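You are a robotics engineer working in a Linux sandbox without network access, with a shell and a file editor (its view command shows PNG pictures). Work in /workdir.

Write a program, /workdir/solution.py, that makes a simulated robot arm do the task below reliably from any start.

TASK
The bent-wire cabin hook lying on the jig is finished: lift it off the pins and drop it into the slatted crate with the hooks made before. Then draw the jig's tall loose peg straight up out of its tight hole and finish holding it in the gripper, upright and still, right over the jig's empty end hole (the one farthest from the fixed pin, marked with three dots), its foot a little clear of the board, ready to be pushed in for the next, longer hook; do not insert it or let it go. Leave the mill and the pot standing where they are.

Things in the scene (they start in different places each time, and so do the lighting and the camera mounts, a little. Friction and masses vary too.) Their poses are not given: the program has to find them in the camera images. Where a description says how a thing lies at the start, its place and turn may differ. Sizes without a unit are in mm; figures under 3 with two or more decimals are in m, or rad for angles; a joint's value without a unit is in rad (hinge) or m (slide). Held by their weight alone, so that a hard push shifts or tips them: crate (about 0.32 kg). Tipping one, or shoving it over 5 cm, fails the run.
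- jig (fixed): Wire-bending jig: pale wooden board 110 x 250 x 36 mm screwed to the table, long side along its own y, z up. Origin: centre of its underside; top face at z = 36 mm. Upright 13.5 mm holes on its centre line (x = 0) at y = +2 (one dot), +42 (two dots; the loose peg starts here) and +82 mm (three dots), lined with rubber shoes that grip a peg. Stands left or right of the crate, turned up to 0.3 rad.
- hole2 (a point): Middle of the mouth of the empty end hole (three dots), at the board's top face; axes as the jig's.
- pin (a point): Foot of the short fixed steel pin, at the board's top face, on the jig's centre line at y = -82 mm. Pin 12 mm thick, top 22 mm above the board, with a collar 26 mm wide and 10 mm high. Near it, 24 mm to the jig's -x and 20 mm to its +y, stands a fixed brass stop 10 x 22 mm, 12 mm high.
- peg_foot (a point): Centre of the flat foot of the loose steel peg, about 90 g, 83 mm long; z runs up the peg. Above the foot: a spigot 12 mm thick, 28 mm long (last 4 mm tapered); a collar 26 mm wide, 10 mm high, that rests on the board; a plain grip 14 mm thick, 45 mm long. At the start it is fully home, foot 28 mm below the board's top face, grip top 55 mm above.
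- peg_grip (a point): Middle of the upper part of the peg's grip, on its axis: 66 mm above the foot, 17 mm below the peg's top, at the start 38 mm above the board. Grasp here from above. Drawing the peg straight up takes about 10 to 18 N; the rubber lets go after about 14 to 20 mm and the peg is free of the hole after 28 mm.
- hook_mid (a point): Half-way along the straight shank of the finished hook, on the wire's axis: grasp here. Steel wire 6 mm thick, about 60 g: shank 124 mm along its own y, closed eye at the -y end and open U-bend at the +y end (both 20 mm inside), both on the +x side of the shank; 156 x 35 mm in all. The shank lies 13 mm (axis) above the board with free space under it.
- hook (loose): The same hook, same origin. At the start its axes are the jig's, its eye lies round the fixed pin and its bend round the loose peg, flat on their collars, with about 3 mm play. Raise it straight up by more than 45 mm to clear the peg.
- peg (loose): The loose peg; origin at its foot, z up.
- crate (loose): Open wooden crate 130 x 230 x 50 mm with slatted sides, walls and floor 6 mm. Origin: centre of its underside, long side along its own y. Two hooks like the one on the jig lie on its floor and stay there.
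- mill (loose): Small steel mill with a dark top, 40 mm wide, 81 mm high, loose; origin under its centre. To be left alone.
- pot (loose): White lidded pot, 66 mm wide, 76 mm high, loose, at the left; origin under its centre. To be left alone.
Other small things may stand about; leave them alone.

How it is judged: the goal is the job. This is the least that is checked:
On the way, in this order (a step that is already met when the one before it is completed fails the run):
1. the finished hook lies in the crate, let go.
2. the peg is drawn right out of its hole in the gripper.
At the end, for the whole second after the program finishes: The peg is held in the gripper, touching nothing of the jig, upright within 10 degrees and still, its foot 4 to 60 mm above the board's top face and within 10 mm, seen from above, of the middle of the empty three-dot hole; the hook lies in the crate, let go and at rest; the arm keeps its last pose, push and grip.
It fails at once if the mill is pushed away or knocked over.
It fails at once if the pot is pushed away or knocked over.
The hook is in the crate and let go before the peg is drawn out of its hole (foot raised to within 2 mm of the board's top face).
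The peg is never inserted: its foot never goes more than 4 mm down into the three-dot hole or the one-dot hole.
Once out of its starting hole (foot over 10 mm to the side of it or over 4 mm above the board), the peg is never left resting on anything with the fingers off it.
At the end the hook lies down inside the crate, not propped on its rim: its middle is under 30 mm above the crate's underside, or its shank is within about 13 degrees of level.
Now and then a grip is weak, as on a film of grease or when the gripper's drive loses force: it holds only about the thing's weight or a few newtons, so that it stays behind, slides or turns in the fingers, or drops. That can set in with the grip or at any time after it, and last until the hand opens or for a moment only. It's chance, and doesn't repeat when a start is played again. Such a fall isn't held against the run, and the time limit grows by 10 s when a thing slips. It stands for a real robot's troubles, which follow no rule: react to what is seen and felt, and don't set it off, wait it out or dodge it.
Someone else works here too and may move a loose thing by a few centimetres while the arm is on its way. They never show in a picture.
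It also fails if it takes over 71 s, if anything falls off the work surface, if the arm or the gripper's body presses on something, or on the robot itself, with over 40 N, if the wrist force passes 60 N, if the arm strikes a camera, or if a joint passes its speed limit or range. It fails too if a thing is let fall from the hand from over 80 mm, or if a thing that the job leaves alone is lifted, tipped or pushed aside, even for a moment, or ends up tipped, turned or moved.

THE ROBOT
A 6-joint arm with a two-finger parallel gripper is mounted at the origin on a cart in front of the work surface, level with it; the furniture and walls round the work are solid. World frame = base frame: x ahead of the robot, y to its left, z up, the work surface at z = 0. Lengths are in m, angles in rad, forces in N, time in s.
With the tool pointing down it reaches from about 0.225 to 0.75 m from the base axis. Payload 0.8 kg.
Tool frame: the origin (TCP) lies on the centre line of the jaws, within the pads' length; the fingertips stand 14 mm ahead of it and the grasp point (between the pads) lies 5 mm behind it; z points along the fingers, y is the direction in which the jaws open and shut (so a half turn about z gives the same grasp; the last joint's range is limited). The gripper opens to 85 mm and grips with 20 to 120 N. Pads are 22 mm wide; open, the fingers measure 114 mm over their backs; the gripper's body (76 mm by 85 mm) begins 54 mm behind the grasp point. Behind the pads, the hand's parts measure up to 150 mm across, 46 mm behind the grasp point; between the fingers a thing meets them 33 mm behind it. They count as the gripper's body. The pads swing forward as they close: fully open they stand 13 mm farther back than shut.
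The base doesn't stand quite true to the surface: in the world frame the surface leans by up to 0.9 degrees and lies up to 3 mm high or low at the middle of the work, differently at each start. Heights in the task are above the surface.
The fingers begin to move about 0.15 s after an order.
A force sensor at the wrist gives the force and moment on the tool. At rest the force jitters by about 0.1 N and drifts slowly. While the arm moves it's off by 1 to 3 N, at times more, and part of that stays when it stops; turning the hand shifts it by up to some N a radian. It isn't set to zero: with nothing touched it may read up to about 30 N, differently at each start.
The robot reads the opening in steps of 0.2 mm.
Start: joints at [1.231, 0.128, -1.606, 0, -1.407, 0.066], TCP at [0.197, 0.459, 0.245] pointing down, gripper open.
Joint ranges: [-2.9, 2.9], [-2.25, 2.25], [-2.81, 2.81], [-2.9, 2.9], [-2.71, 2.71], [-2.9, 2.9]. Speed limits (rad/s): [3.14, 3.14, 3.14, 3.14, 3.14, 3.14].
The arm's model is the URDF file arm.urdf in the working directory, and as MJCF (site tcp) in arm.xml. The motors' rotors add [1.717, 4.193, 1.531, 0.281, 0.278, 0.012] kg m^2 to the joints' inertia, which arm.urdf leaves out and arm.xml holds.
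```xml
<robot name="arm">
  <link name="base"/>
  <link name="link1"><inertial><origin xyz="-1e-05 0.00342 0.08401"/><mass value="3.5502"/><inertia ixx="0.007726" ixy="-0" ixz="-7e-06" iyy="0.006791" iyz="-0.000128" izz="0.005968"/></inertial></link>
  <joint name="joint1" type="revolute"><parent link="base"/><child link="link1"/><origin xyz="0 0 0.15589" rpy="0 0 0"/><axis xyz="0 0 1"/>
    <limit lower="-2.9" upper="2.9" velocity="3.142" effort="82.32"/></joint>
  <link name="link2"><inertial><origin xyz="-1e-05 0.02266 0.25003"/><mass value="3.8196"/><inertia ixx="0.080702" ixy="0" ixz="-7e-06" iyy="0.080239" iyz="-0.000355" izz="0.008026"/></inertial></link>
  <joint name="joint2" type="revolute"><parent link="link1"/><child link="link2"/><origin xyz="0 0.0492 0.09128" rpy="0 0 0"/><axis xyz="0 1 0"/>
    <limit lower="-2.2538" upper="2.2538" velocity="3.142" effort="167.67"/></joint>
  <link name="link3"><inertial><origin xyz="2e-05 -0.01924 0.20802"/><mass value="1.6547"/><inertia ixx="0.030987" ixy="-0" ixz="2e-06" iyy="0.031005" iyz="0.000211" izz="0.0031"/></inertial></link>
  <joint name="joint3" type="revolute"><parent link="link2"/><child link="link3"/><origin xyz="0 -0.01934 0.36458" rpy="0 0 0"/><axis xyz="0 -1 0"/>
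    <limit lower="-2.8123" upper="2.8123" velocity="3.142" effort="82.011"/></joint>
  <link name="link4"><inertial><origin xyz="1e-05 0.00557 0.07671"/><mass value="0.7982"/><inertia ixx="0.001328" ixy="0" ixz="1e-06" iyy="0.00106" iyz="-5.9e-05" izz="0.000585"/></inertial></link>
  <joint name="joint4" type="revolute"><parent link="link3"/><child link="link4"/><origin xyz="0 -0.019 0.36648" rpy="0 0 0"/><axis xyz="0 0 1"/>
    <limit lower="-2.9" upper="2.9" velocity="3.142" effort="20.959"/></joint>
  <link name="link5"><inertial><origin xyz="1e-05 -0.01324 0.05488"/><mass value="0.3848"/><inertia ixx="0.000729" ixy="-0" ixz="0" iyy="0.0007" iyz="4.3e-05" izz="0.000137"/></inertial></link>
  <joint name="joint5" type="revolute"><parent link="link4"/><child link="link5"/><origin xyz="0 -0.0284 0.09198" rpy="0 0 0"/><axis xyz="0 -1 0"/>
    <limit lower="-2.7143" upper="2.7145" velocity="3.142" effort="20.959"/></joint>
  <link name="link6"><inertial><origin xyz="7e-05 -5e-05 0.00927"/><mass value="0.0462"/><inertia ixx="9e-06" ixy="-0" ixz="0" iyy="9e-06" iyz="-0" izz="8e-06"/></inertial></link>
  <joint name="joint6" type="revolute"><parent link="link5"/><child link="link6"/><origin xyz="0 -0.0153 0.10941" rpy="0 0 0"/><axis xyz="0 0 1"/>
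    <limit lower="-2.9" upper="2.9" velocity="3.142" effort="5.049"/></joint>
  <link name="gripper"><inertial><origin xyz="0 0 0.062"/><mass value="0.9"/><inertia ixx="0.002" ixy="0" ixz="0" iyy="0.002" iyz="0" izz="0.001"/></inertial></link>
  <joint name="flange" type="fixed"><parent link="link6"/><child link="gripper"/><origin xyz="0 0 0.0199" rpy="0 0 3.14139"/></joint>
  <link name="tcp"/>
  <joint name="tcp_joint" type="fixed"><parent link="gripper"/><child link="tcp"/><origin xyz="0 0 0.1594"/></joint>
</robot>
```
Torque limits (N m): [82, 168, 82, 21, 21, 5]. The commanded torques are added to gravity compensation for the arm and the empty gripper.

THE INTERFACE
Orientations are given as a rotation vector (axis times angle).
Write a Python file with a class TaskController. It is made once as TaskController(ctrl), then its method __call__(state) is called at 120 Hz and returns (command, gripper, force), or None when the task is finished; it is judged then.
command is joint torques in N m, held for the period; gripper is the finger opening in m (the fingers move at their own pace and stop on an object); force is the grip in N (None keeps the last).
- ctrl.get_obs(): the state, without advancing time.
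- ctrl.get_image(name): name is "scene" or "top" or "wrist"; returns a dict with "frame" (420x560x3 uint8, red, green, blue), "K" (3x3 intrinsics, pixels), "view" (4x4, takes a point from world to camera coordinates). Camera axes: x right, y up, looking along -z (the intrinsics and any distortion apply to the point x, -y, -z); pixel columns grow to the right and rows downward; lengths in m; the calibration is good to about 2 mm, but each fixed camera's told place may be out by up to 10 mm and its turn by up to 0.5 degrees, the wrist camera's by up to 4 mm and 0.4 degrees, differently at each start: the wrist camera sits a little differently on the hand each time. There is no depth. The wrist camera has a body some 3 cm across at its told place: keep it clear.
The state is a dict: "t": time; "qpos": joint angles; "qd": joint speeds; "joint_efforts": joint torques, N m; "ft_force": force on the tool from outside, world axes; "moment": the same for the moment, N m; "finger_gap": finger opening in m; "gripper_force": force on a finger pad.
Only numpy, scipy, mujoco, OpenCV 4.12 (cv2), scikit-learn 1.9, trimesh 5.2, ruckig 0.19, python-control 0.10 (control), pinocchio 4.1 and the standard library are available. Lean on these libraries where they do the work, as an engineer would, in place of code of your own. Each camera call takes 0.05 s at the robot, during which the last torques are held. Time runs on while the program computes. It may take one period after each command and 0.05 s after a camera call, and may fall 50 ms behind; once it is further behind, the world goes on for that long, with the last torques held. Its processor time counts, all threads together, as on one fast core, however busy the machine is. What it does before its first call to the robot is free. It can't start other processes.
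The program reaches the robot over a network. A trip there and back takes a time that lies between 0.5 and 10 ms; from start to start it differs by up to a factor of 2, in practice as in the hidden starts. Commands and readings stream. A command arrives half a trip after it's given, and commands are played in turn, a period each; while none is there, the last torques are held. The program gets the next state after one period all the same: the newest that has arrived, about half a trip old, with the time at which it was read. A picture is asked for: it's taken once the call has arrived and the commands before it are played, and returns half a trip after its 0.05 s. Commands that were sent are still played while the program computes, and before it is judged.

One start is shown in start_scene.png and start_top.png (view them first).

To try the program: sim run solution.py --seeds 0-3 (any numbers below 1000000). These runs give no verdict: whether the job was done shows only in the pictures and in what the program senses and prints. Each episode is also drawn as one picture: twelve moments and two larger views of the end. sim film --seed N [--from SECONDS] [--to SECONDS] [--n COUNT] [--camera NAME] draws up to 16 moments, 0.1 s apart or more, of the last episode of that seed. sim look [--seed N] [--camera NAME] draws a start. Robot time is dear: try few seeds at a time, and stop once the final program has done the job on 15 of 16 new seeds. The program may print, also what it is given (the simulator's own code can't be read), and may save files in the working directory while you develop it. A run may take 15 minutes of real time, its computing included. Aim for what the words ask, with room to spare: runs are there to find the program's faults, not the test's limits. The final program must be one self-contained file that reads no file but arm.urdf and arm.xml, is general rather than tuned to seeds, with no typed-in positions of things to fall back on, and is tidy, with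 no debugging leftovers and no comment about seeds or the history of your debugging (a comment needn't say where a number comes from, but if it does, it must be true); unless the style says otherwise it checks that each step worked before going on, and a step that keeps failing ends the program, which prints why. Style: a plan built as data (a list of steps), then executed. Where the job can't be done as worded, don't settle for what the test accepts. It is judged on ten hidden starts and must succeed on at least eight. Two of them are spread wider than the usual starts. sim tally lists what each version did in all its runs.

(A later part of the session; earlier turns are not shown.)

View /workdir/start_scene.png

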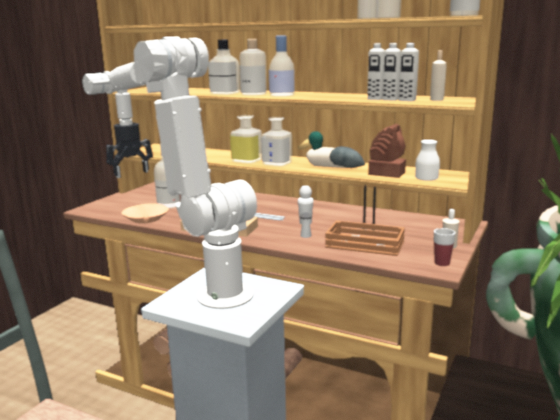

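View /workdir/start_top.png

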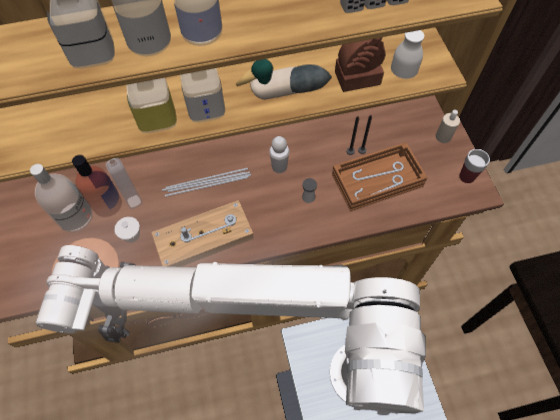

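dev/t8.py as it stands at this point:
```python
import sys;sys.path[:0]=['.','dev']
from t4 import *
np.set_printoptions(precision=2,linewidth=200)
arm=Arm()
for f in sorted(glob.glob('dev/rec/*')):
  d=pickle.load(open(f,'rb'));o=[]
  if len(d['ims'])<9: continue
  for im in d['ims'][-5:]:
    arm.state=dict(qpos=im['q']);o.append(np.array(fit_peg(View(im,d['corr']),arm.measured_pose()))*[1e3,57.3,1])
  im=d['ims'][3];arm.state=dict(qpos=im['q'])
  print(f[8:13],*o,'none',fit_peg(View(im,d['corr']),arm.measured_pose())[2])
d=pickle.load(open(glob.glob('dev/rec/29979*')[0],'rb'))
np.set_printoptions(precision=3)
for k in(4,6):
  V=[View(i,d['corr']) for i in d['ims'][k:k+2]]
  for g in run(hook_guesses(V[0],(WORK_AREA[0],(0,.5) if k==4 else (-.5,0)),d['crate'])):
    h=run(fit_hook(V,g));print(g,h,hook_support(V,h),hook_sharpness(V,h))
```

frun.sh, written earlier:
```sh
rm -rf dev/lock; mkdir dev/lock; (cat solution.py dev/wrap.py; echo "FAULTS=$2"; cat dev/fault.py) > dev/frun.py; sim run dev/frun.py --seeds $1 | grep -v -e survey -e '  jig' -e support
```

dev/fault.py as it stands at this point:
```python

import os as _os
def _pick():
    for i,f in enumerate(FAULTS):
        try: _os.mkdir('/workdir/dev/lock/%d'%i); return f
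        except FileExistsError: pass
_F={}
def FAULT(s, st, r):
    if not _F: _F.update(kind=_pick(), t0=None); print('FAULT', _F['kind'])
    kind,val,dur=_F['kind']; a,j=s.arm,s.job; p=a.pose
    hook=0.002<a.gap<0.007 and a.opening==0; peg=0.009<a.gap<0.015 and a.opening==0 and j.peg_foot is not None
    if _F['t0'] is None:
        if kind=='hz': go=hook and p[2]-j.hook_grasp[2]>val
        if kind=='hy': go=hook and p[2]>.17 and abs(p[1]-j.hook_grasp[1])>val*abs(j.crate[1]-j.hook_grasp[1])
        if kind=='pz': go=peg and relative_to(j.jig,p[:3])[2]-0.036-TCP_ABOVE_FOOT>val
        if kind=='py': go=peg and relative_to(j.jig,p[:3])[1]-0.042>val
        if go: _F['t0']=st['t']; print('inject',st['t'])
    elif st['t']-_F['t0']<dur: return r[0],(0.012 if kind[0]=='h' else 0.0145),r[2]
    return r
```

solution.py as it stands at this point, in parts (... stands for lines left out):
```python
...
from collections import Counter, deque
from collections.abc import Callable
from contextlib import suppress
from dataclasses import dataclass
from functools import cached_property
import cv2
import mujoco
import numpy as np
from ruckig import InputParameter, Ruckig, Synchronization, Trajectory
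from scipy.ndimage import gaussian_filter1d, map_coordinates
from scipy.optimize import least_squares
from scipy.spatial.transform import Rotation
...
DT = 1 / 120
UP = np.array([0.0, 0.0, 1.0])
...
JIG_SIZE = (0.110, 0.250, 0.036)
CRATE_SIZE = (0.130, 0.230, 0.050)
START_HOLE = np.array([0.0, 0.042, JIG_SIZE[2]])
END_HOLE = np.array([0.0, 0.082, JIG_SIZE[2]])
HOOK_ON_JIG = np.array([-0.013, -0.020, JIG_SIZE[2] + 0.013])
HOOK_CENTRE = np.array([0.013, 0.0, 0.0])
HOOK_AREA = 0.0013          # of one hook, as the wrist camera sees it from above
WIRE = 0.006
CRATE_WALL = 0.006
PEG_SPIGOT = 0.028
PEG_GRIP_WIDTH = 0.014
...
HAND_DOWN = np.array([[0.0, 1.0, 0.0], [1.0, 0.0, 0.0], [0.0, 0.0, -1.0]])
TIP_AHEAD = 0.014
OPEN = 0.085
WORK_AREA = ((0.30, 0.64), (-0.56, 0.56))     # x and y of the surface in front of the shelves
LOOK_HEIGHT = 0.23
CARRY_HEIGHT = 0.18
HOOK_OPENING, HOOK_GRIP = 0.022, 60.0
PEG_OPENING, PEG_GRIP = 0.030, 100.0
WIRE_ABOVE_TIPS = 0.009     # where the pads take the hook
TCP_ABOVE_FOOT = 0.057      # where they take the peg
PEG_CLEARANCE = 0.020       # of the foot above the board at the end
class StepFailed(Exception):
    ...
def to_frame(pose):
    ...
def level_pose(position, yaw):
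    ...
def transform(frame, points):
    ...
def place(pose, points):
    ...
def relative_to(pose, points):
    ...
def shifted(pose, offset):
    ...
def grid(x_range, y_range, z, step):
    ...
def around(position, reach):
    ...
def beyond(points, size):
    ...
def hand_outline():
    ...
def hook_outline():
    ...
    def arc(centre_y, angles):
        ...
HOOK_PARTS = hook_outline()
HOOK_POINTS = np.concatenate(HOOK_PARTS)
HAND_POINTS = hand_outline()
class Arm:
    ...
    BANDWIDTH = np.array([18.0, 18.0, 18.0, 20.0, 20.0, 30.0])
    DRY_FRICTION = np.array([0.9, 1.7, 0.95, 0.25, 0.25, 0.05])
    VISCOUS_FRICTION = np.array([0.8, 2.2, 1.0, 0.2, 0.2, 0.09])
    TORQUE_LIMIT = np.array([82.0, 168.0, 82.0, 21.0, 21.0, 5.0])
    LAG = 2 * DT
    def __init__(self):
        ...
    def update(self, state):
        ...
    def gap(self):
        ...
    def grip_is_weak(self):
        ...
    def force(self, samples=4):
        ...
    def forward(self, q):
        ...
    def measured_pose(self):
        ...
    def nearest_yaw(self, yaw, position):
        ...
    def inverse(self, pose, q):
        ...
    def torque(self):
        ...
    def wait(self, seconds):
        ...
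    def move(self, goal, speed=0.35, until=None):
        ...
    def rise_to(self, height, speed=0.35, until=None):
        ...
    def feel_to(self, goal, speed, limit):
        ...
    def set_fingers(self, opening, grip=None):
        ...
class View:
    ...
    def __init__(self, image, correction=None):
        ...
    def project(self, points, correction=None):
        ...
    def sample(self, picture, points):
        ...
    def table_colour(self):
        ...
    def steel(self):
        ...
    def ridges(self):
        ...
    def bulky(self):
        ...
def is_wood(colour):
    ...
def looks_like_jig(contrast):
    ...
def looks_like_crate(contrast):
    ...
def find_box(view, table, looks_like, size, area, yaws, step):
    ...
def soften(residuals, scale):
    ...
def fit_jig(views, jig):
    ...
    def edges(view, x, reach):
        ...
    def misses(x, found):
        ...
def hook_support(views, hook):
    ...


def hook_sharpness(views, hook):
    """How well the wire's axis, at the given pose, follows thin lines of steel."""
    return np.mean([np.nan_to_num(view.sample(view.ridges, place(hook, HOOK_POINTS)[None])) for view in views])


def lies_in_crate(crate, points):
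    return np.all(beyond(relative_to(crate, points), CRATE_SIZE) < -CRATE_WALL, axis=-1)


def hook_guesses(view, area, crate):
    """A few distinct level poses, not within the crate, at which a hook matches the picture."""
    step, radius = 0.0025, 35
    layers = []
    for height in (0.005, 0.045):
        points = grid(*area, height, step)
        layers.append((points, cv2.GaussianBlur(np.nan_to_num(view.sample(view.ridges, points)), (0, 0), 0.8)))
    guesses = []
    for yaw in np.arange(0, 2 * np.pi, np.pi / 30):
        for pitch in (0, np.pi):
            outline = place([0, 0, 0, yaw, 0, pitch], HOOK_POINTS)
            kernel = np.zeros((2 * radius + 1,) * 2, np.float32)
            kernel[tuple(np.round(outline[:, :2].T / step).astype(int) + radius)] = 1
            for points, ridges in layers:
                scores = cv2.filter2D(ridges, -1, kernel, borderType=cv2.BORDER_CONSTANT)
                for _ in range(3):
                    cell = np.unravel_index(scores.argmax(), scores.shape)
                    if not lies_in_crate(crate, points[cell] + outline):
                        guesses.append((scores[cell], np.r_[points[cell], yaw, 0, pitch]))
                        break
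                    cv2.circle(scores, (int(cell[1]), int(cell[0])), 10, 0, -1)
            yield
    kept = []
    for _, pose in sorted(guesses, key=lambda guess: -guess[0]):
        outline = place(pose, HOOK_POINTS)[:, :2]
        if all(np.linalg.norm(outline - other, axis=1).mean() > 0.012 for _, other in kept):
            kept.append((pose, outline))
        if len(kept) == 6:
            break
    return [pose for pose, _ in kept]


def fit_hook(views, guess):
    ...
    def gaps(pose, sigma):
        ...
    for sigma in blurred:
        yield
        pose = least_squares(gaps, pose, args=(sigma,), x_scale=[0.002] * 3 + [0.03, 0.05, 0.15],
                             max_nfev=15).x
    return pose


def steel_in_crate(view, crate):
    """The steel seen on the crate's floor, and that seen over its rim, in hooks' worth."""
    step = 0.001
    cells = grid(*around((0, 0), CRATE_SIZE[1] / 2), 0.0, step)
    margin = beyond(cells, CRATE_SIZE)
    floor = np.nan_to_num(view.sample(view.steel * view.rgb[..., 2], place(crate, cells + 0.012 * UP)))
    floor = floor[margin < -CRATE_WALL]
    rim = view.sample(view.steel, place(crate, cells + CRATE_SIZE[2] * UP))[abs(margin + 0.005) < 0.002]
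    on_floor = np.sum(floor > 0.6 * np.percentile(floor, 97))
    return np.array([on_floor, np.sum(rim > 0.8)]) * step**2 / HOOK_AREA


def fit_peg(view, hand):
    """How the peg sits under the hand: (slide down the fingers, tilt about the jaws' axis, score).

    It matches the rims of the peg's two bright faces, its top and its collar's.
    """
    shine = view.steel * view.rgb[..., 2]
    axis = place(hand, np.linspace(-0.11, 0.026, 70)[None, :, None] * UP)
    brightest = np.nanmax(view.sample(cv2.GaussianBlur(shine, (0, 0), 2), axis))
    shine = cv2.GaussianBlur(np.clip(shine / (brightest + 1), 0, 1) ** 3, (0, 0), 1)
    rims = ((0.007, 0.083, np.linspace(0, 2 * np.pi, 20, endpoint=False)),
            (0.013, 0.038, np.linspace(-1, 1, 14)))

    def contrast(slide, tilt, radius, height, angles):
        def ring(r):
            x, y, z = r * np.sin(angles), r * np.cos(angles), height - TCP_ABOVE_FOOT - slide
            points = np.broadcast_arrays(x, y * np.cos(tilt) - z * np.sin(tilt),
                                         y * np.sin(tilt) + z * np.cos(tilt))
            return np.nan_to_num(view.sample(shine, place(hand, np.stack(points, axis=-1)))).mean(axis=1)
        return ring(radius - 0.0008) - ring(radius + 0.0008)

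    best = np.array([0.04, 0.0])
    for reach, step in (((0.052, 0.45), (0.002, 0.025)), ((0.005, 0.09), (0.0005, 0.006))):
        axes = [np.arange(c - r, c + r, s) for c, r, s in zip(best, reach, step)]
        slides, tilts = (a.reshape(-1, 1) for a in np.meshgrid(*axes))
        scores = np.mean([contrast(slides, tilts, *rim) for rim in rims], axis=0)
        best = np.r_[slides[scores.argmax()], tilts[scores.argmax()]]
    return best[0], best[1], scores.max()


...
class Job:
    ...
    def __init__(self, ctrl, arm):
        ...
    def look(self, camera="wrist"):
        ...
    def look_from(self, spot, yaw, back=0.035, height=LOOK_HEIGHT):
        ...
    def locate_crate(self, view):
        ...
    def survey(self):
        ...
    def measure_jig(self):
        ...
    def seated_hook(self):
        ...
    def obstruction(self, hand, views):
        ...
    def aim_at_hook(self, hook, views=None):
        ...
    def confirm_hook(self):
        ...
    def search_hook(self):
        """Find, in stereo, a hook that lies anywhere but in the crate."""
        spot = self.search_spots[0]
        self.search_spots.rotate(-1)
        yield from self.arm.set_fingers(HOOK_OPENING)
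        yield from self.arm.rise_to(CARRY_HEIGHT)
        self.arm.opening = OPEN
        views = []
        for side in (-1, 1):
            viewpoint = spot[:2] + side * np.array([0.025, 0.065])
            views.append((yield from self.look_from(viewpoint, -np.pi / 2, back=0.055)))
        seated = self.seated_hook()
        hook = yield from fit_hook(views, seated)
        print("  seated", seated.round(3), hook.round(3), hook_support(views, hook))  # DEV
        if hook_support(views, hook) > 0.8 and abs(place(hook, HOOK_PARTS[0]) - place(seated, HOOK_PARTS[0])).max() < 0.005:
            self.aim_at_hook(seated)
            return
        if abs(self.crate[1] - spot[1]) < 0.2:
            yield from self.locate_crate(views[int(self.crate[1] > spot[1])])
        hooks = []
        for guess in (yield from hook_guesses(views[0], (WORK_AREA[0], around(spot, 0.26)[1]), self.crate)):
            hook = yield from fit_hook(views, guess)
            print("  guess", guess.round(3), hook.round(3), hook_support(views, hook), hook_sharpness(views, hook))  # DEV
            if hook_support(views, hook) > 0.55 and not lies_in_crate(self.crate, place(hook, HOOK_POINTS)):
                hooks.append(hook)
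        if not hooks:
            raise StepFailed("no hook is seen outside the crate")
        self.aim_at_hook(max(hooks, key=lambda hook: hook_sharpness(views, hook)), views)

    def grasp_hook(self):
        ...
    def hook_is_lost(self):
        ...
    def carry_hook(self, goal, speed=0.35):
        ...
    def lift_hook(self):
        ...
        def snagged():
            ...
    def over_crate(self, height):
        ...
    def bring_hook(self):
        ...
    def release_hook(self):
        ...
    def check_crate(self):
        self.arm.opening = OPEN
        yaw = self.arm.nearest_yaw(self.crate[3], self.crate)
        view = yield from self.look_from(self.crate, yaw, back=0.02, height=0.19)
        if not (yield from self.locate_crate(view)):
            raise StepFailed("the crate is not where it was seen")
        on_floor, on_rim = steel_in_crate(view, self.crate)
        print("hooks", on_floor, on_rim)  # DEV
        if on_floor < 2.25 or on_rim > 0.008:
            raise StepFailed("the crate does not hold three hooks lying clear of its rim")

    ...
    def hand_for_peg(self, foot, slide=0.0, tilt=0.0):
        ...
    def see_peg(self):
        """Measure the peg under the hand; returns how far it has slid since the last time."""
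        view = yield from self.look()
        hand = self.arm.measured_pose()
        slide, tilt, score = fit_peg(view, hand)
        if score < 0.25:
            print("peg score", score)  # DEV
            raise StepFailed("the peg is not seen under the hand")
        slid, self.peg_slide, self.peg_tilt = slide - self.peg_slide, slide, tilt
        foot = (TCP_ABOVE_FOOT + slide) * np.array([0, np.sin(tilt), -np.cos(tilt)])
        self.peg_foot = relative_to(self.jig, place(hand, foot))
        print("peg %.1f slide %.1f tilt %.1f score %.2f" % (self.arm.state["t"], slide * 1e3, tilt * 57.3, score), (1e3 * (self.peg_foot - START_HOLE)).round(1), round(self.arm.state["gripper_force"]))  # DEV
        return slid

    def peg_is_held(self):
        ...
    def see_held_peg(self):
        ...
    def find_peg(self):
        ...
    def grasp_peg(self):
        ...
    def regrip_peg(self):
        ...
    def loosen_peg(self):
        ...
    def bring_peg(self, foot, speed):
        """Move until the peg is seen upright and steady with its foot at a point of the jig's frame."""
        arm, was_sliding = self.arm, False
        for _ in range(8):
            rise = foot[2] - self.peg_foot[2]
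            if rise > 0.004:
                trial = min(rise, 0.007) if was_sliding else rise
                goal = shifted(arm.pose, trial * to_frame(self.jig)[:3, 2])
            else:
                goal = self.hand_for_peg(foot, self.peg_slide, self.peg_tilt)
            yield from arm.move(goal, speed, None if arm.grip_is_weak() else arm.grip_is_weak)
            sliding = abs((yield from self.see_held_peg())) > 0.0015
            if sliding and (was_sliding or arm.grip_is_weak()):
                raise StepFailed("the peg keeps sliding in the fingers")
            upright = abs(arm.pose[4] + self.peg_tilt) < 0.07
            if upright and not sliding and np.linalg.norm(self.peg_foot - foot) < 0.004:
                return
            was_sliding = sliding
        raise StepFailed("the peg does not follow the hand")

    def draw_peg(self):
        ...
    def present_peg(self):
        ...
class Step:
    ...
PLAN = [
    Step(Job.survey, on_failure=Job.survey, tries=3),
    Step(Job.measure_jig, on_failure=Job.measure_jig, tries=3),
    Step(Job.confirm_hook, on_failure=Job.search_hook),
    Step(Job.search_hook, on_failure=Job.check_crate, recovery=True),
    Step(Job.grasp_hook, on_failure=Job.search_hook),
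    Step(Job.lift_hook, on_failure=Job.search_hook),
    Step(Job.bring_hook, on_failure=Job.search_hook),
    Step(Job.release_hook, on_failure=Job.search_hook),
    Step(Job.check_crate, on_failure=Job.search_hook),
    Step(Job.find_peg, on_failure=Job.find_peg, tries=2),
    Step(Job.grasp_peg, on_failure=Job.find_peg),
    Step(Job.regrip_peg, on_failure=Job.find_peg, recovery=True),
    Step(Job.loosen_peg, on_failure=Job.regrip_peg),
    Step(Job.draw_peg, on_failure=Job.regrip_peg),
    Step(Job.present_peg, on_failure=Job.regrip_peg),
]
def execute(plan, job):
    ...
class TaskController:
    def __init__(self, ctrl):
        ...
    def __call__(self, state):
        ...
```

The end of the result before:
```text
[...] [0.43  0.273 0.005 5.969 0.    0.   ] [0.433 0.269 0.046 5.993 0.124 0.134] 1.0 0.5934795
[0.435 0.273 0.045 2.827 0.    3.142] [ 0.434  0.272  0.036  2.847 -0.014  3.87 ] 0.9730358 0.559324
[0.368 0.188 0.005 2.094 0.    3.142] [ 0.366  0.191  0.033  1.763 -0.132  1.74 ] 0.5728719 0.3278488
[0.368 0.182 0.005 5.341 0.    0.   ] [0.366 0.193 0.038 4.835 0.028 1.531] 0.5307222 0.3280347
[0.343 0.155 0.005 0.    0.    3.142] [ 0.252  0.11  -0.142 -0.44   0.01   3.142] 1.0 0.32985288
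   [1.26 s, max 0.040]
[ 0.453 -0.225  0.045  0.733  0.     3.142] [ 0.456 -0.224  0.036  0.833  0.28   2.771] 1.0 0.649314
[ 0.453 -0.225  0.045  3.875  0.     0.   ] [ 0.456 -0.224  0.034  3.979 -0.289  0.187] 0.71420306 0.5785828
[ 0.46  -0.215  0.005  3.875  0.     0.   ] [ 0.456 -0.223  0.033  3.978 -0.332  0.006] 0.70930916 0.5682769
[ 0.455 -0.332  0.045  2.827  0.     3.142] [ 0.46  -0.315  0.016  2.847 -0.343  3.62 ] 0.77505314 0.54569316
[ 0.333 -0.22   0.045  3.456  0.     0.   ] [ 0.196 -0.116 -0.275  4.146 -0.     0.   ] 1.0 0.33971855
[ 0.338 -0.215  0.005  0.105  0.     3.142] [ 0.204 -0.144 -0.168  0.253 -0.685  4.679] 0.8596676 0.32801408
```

```bash
cd /workdir; cat > dev/e3.py <<'E'
exec(open('dev/ed.py').read())
rep("np.clip(shine / (brightest + 1), 0, 1) ** 3","np.clip((shine / (brightest + 1) - 0.55) / 0.3, 0, 1)")
rep("(0.013, 0.038, np.linspace(-1, 1, 14))","(0.0127, 0.038, np.linspace(-1, 1, 14))")
rep("if score < 0.25:","if score < 0.32:")
between("def lies_in_crate","def hook_guesses",'''def lies_in_crate(crate, points):
    """Whether a hook's points are all within the walls, or centred there and below the rim."""
    local = relative_to(crate, points)
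    inside = beyond(local, CRATE_SIZE) < -CRATE_WALL
    return inside.all() or (inside.mean() > 0.5 and local[:, 2].max() < CRATE_SIZE[2] - WIRE)


''')
rep('''            if hook_support(views, hook) > 0.55 and not lies_in_crate(self.crate, place(hook, HOOK_POINTS)):
                hooks.append(hook)
''','''            if (hook_support(views, hook) > 0.6 and hook_sharpness(views, hook) > 0.45 and hook[2] > -0.01
                    and not lies_in_crate(self.crate, place(hook, HOOK_POINTS))):
                hooks.append(hook)
''')
save()
E
python dev/e3.py;python dev/t8.py | grep -v '^   \[0'
```

```text
13657 [ 5.   -0.34  0.65] [ 5.   -0.4   0.62] [ 5.  -0.4  0.6] [ 5.  -0.4  0.6] [ 5.   -0.34  0.62] none 0.26076153
20979 [75.5  -0.34  0.61] [2.   0.   0.65] [2.   0.   0.67] [2.   0.   0.67] [2.   0.   0.67] none 0.26912415
25017 [76.   -0.34  0.59] [2.   0.   0.65] [2.   0.   0.66] [2.   0.   0.66] [1.5  0.   0.68] none 0.26039535
29729 [75.5  -0.69  0.55] [ 1.   -1.72  0.5 ] [ 0.5  -0.69  0.5 ] [ 1.   -1.72  0.5 ] [ 0.5  -0.34  0.5 ] none 0.2741723
29979 [ 5.   -1.09  0.6 ] [14.5  -2.52  0.77] [14.5  -2.52  0.77] [14.5  -2.52  0.77] [14.5  -2.52  0.77] none 0.28496248
35766 [76.5  -0.34  0.6 ] [ 1.   -0.34  0.64] [ 1.   -0.34  0.64] [ 1.   -0.34  0.64] [ 1.   -0.34  0.64] none 0.24661924
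42223 [ 1.   -0.69  0.58] [ 0.5  -0.34  0.57] [ 1.   -1.03  0.58] [ 1.   -1.03  0.58] [ 0.5  -0.34  0.59] none 0.27394104
46267 [ 4.5  -0.34  0.59] [ 5.   -0.69  0.56] [ 5.5  -1.38  0.56] [ 5.   -0.69  0.56] [13.    0.69  0.55] none 0.27528876
52668 [75.   -0.34  0.6 ] [ 0.5  -0.34  0.64] [ 0.5  -0.34  0.64] [ 0.5  -0.34  0.64] [ 0.5  -0.34  0.65] none 0.29605106
53156 [75.   -0.34  0.59] [1.   0.   0.67] [1.   0.   0.68] [1.   0.   0.68] [1.   0.   0.69] none 0.2701071
78199 [-0.   -0.34  0.63] [-1.5  -0.34  0.61] [-1.5  -0.34  0.61] [-1.5  -0.34  0.61] [-1.5  -0.34  0.62] none 0.2744429
95343 [75.5  -0.34  0.6 ] [1.   0.   0.59] [1.   0.   0.58] [1.   0.   0.58] [1.   0.   0.59] none 0.271039
96550 [76.5  -0.69  0.57] [ 0.5  -0.69  0.54] [ 0.5  -0.69  0.55] [ 0.5  -0.69  0.55] [ 0.5  -0.69  0.56] none 0.28183922
98383 [75.5  -0.34  0.59] [1.5  0.   0.61] [1.5  0.   0.62] [1.5  0.   0.62] [1.5  0.   0.62] none 0.2623691
   [1.34 s, max 0.034]
[0.435 0.29  0.005 2.827 0.    3.142] [ 0.434  0.272  0.04   2.847 -0.009  3.843] 0.9755573 0.5648676
[0.43  0.273 0.005 5.969 0.    0.   ] [0.433 0.269 0.046 5.993 0.124 0.134] 1.0 0.5934795
[0.435 0.273 0.045 2.827 0.    3.142] [ 0.434  0.272  0.036  2.847 -0.014  3.87 ] 0.9730358 0.559324
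[0.368 0.188 0.005 2.094 0.    3.142] [ 0.366  0.191  0.033  1.763 -0.132  1.74 ] 0.5728719 0.3278488
[0.368 0.182 0.005 5.341 0.    0.   ] [0.366 0.193 0.038 4.835 0.028 1.531] 0.5307222 0.3280347
[0.343 0.155 0.005 0.    0.    3.142] [ 0.252  0.11  -0.142 -0.44   0.01   3.142] 1.0 0.32985288
   [1.27 s, max 0.033]
[ 0.453 -0.225  0.045  0.733  0.     3.142] [ 0.456 -0.224  0.036  0.833  0.28   2.771] 1.0 0.649314
[ 0.453 -0.225  0.045  3.875  0.     0.   ] [ 0.456 -0.224  0.034  3.979 -0.289  0.187] 0.71420306 0.5785828
[ 0.455 -0.332  0.045  2.827  0.     3.142] [ 0.46  -0.315  0.016  2.847 -0.343  3.62 ] 0.77505314 0.54569316
[ 0.333 -0.22   0.045  3.456  0.     0.   ] [ 0.196 -0.116 -0.275  4.146 -0.     0.   ] 1.0 0.33971855
[ 0.338 -0.215  0.005  0.105  0.     3.142] [ 0.204 -0.144 -0.168  0.253 -0.685  4.679] 0.8596676 0.32801408
[ 0.325 -0.212  0.005  0.314  0.     3.142] [ 0.286 -0.158 -0.031  0.39  -0.102  3.208] 0.019326445 0.26967156
```

```bash
cd /workdir; cat > dev/e4.py <<'E'
exec(open('dev/ed.py').read())
rep("if score < 0.32:","if score < 0.38:")
rep("see_held_peg())) > 0.0015","see_held_peg())) > 0.002")
rep('''            if (hook_support(views, hook) > 0.6 and hook_sharpness(views, hook) > 0.45 and hook[2] > -0.01
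                    and not lies_in_crate(self.crate, place(hook, HOOK_POINTS))):
''','''            points = place(hook, HOOK_POINTS)
            if (hook_support(views, hook) > 0.6 and hook_sharpness(views, hook) > 0.45
                    and points[:, 2].min() > -0.012 and not lies_in_crate(self.crate, points)):
''')
rep('''        if abs(self.crate[1] - spot[1]) < 0.2:
            yield from self.locate_crate(views[int(self.crate[1] > spot[1])])
''','''        nearer = views[int(self.crate[1] > spot[1])]
        if (yield from self.locate_crate(nearer)) and holds_three_hooks(nearer, self.crate):
            raise StepFailed("the hook seems to have fallen into the crate")
''')
between("def steel_in_crate","    step = 0.001\n",'''def holds_three_hooks(view, crate):
    """Whether the crate's floor shows clearly more steel than two hooks, and its rim none."""
''')
rep('''    on_floor = np.sum(floor > 0.6 * np.percentile(floor, 97))
    return np.array([on_floor, np.sum(rim > 0.8)]) * step**2 / HOOK_AREA
''','''    hooks = np.sum(floor > 0.6 * np.percentile(floor, 97)) * step**2 / HOOK_AREA
    print("hooks", hooks, np.sum(rim > 0.8))  # DEV
    return hooks > 2.25 and np.sum(rim > 0.8) * step**2 < 0.3 * WIRE**2
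''')
rep('''        on_floor, on_rim = steel_in_crate(view, self.crate)
        print("hooks", on_floor, on_rim)  # DEV
        if on_floor < 2.25 or on_rim > 0.008:
''','''        if not holds_three_hooks(view, self.crate):
''')
save()
E
python dev/e4.py
python - <<'E'
s=open('/workdir/dev/fault.py').read()
s=s.replace("    elif st['t']-_F['t0']<dur:","    elif a.opening>0: _F['t0']=-1e3\n    elif st['t']-_F['t0']<dur:").replace('0.0145','0.0142')
open('/workdir/dev/fault.py','w').write(s)
E
sh dev/frun.sh 14-17 "[('pz',.002,9),('py',.001,9),('py',.012,.25),('hy',.85,.3)]"
```

```text
seed 14: ran (27.67 s)
  peaks (forces smoothed over 0.04 s; joint_speed as a share of its limit): {'wrist_N': 20.13, 'joint_speed': 0.55}
  printed:
    FAULT ('py', 0.001, 9)
    gap 0.00312 58.815940618515015
    crate [0.46  0.279 0.    0.12  0.    0.   ] 0.6169992
    crate [0.458 0.283 0.    0.12  0.    0.   ] 0.520709
    crate [0.459 0.281 0.    0.12  0.    0.   ] 0.82360107
    hooks 2.5930769230769233 0
    peg 21.4 slide 74.5 tilt -0.3 score 0.57 [ -0.2   0.6 -29.9] 0
    peg 23.4 slide 1.5 tilt 0.0 score 0.59 [  0.1   0.1 -29.3] 97
    peg 24.4 slide 1.0 tilt 0.0 score 0.60 [ 0.5 -0.2 -3.6] 100
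    peg 25.1 slide 1.0 tilt 0.0 score 0.60 [-0.1  0.  17.9] 100
    inject 25.2167
    peg 25.6 slide 2.0 tilt -4.3 score 0.40 [-0.2 23.5 18.4] 0
    peg score 0.19778317
    26.2 s: present_peg failed: the peg is not seen under the hand.
    peg score 0.22374628
    26.4 s: regrip_peg failed: the peg is not seen under the hand.
    26.4 s: find_peg failed: the peg is in the fingers, but in no pose that can be measured.
    26.4 s: find_peg failed: the peg is in the fingers, but in no pose that can be measured.
    Giving up, as that step has failed 2 times.
    rec 57796_22626
seed 15: ran (29.72 s)
  peaks (forces smoothed over 0.04 s; joint_speed as a share of its limit): {'wrist_N': 18.5, 'joint_speed': 0.56}
  printed:
    FAULT ('py', 0.012, 0.25)
    gap 0.002925 58.882800936698914
    crate [ 0.468 -0.255  0.    -0.08   0.     0.   ] 0.6088238
    crate [ 0.466 -0.254  0.    -0.08   0.     0.   ] 0.5373019
    crate [ 0.467 -0.256  0.    -0.08   0.     0.   ] 0.8479333
    hooks 2.770769230769231 0
    peg 19.9 slide 76.5 tilt -0.3 score 0.61 [ -0.1   0.9 -31.9] 0
    peg 21.8 slide 1.5 tilt 0.0 score 0.70 [  0.1  -0.2 -29.3] 97
    peg 22.9 slide 1.0 tilt 0.0 score 0.69 [ 0.2  0.5 -3.7] 100
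    peg 23.6 slide 2.0 tilt 0.0 score 0.70 [-0.3  0.2 16.9] 100
    inject 23.7833
    peg score 0.37420312
    24.2 s: present_peg failed: the peg is not seen under the hand.
    peg score 0.26737058
    24.4 s: regrip_peg failed: the peg is not seen under the hand.
    peg score 0.16665503
    peg score 0.3582406
    26.6 s: find_peg failed: the peg is not standing in the jig.
    peg score 0.1512655
    peg score 0.35995936
    28.4 s: find_peg failed: the peg is not standing in the jig.
    Giving up, as that step has failed 2 times.
    rec 78995_22641
seed 16: ran (26.11 s)
  peaks (forces smoothed over 0.04 s; joint_speed as a share of its limit): {'wrist_N': 17.66, 'joint_speed': 0.56}; upsets: ['crate was moved 20 mm at 11.9 s']
  printed:
    FAULT ('hy', 0.85, 0.3)
    gap 0.00312 58.822651505470276
    inject 12.3083
    crate [0.48 0.14 0.   0.22 0.   0.  ] 0.6534982
    13.0 s: bring_hook failed: the hook slipped out of the fingers.
      seated [ 0.419 -0.256  0.054 -0.093 -0.006  0.001] [ 0.424 -0.358 -0.061 -0.081 -0.125  0.003] 0.0
    crate [0.478 0.141 0.    0.22  0.    0.   ] 0.8479875
    hooks 2.5284615384615385 0
    16.0 s: search_hook failed: the hook seems to have fallen into the crate.
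    crate [0.479 0.142 0.    0.22  0.    0.   ] 0.8650734
    hooks 2.56 0
    peg 20.3 slide 75.5 tilt -0.3 score 0.59 [ -0.    0.8 -30.9] 0
    peg 22.2 slide 2.0 tilt 0.0 score 0.66 [  0.1   0.2 -29.8] 97
    peg 23.3 slide 1.5 tilt 0.0 score 0.68 [ 0.3 -0.4 -3.9] 99
    peg 24.1 slide 2.0 tilt 0.3 score 0.68 [-0.2 -0.8 17.7] 99
    peg 24.8 slide 1.5 tilt 0.3 score 0.69 [ 0.2 40.2 20.6] 99
    Done: the hook is in the crate and the peg is held over the end hole.
    rec 51046_22620
seed 17: ran (32.85 s)
  peaks (forces smoothed over 0.04 s; joint_speed as a share of its limit): {'wrist_N': 16.02, 'joint_speed': 0.56}
  printed:
    FAULT ('pz', 0.002, 9)
    gap 0.00312 58.851531744003296
    crate [ 0.502 -0.246  0.     0.08   0.     0.   ] 0.6830642
    crate [ 0.503 -0.248  0.     0.08   0.     0.   ] 0.55680263
    crate [ 0.504 -0.247  0.     0.08   0.     0.   ] 0.8476794
    hooks 2.6184615384615384 0
    peg 19.7 slide 76.0 tilt -0.3 score 0.60 [ -0.1   0.9 -31.4] 0
    peg 21.6 slide 1.0 tilt 0.0 score 0.60 [ -0.   -0.1 -28.8] 97
    peg 22.7 slide 1.0 tilt -0.3 score 0.60 [ 0.2  1.  -4.2] 99
    inject 22.875
    peg 23.3 slide 27.5 tilt -0.7 score 0.62 [ -0.1   1.3 -14.8] 0
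    23.3 s: draw_peg failed: the peg keeps sliding in the fingers.
    peg 23.4 slide 26.5 tilt -0.7 score 0.60 [ -0.1   1.3 -13.8] 0
    peg 24.7 slide -9.0 tilt -2.8 score 0.43 [  0.3   1.9 -11. ] 5
    peg 25.8 slide 2.0 tilt 0.7 score 0.59 [ -0.2   0.8 -13.6] 33
    25.8 s: loosen_peg failed: the grip on the peg is weak.
    peg 25.9 slide 2.5 tilt 1.1 score 0.63 [ -0.1   0.8 -13.6] 3
    peg 26.6 slide -3.0 tilt 1.1 score 0.65 [  0.5   0.8 -17.1] 5
    peg 27.6 slide -1.0 tilt -0.7 score 0.66 [ -0.1   1.1 -17. ] 42
    27.6 s: loosen_peg failed: the grip on the peg is weak.
    peg 27.8 slide -1.0 tilt -0.4 score 0.67 [ -0.1   0.8 -16.6] 13
    peg 28.3 slide -2.0 tilt 0.0 score 0.64 [  0.3   0.7 -17.6] 13
    peg 29.3 slide 1.0 tilt -0.4 score 0.74 [  0.1   0.9 -19.5] 102
    peg 30.1 slide 1.0 tilt -0.3 score 0.74 [ 0.1  0.9 -5.1] 102
    peg 30.8 slide 1.0 tilt -0.3 score 0.74 [ 0.2  1.2 20.1] 102
    peg 31.6 slide 1.0 tilt -0.1 score 0.74 [ 0.1 39.9 20. ] 102
    Done: the hook is in the crate and the peg is held over the end hole.
    rec 17766_22706
seed 14 drawn, picture: /workdir/pics/film_29_14.png
seed 15 drawn, picture: /workdir/pics/film_29_15.png
seed 16 drawn, picture: /workdir/pics/film_29_16.png
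seed 17 drawn, picture: /workdir/pics/film_29_17.png
4 run
```

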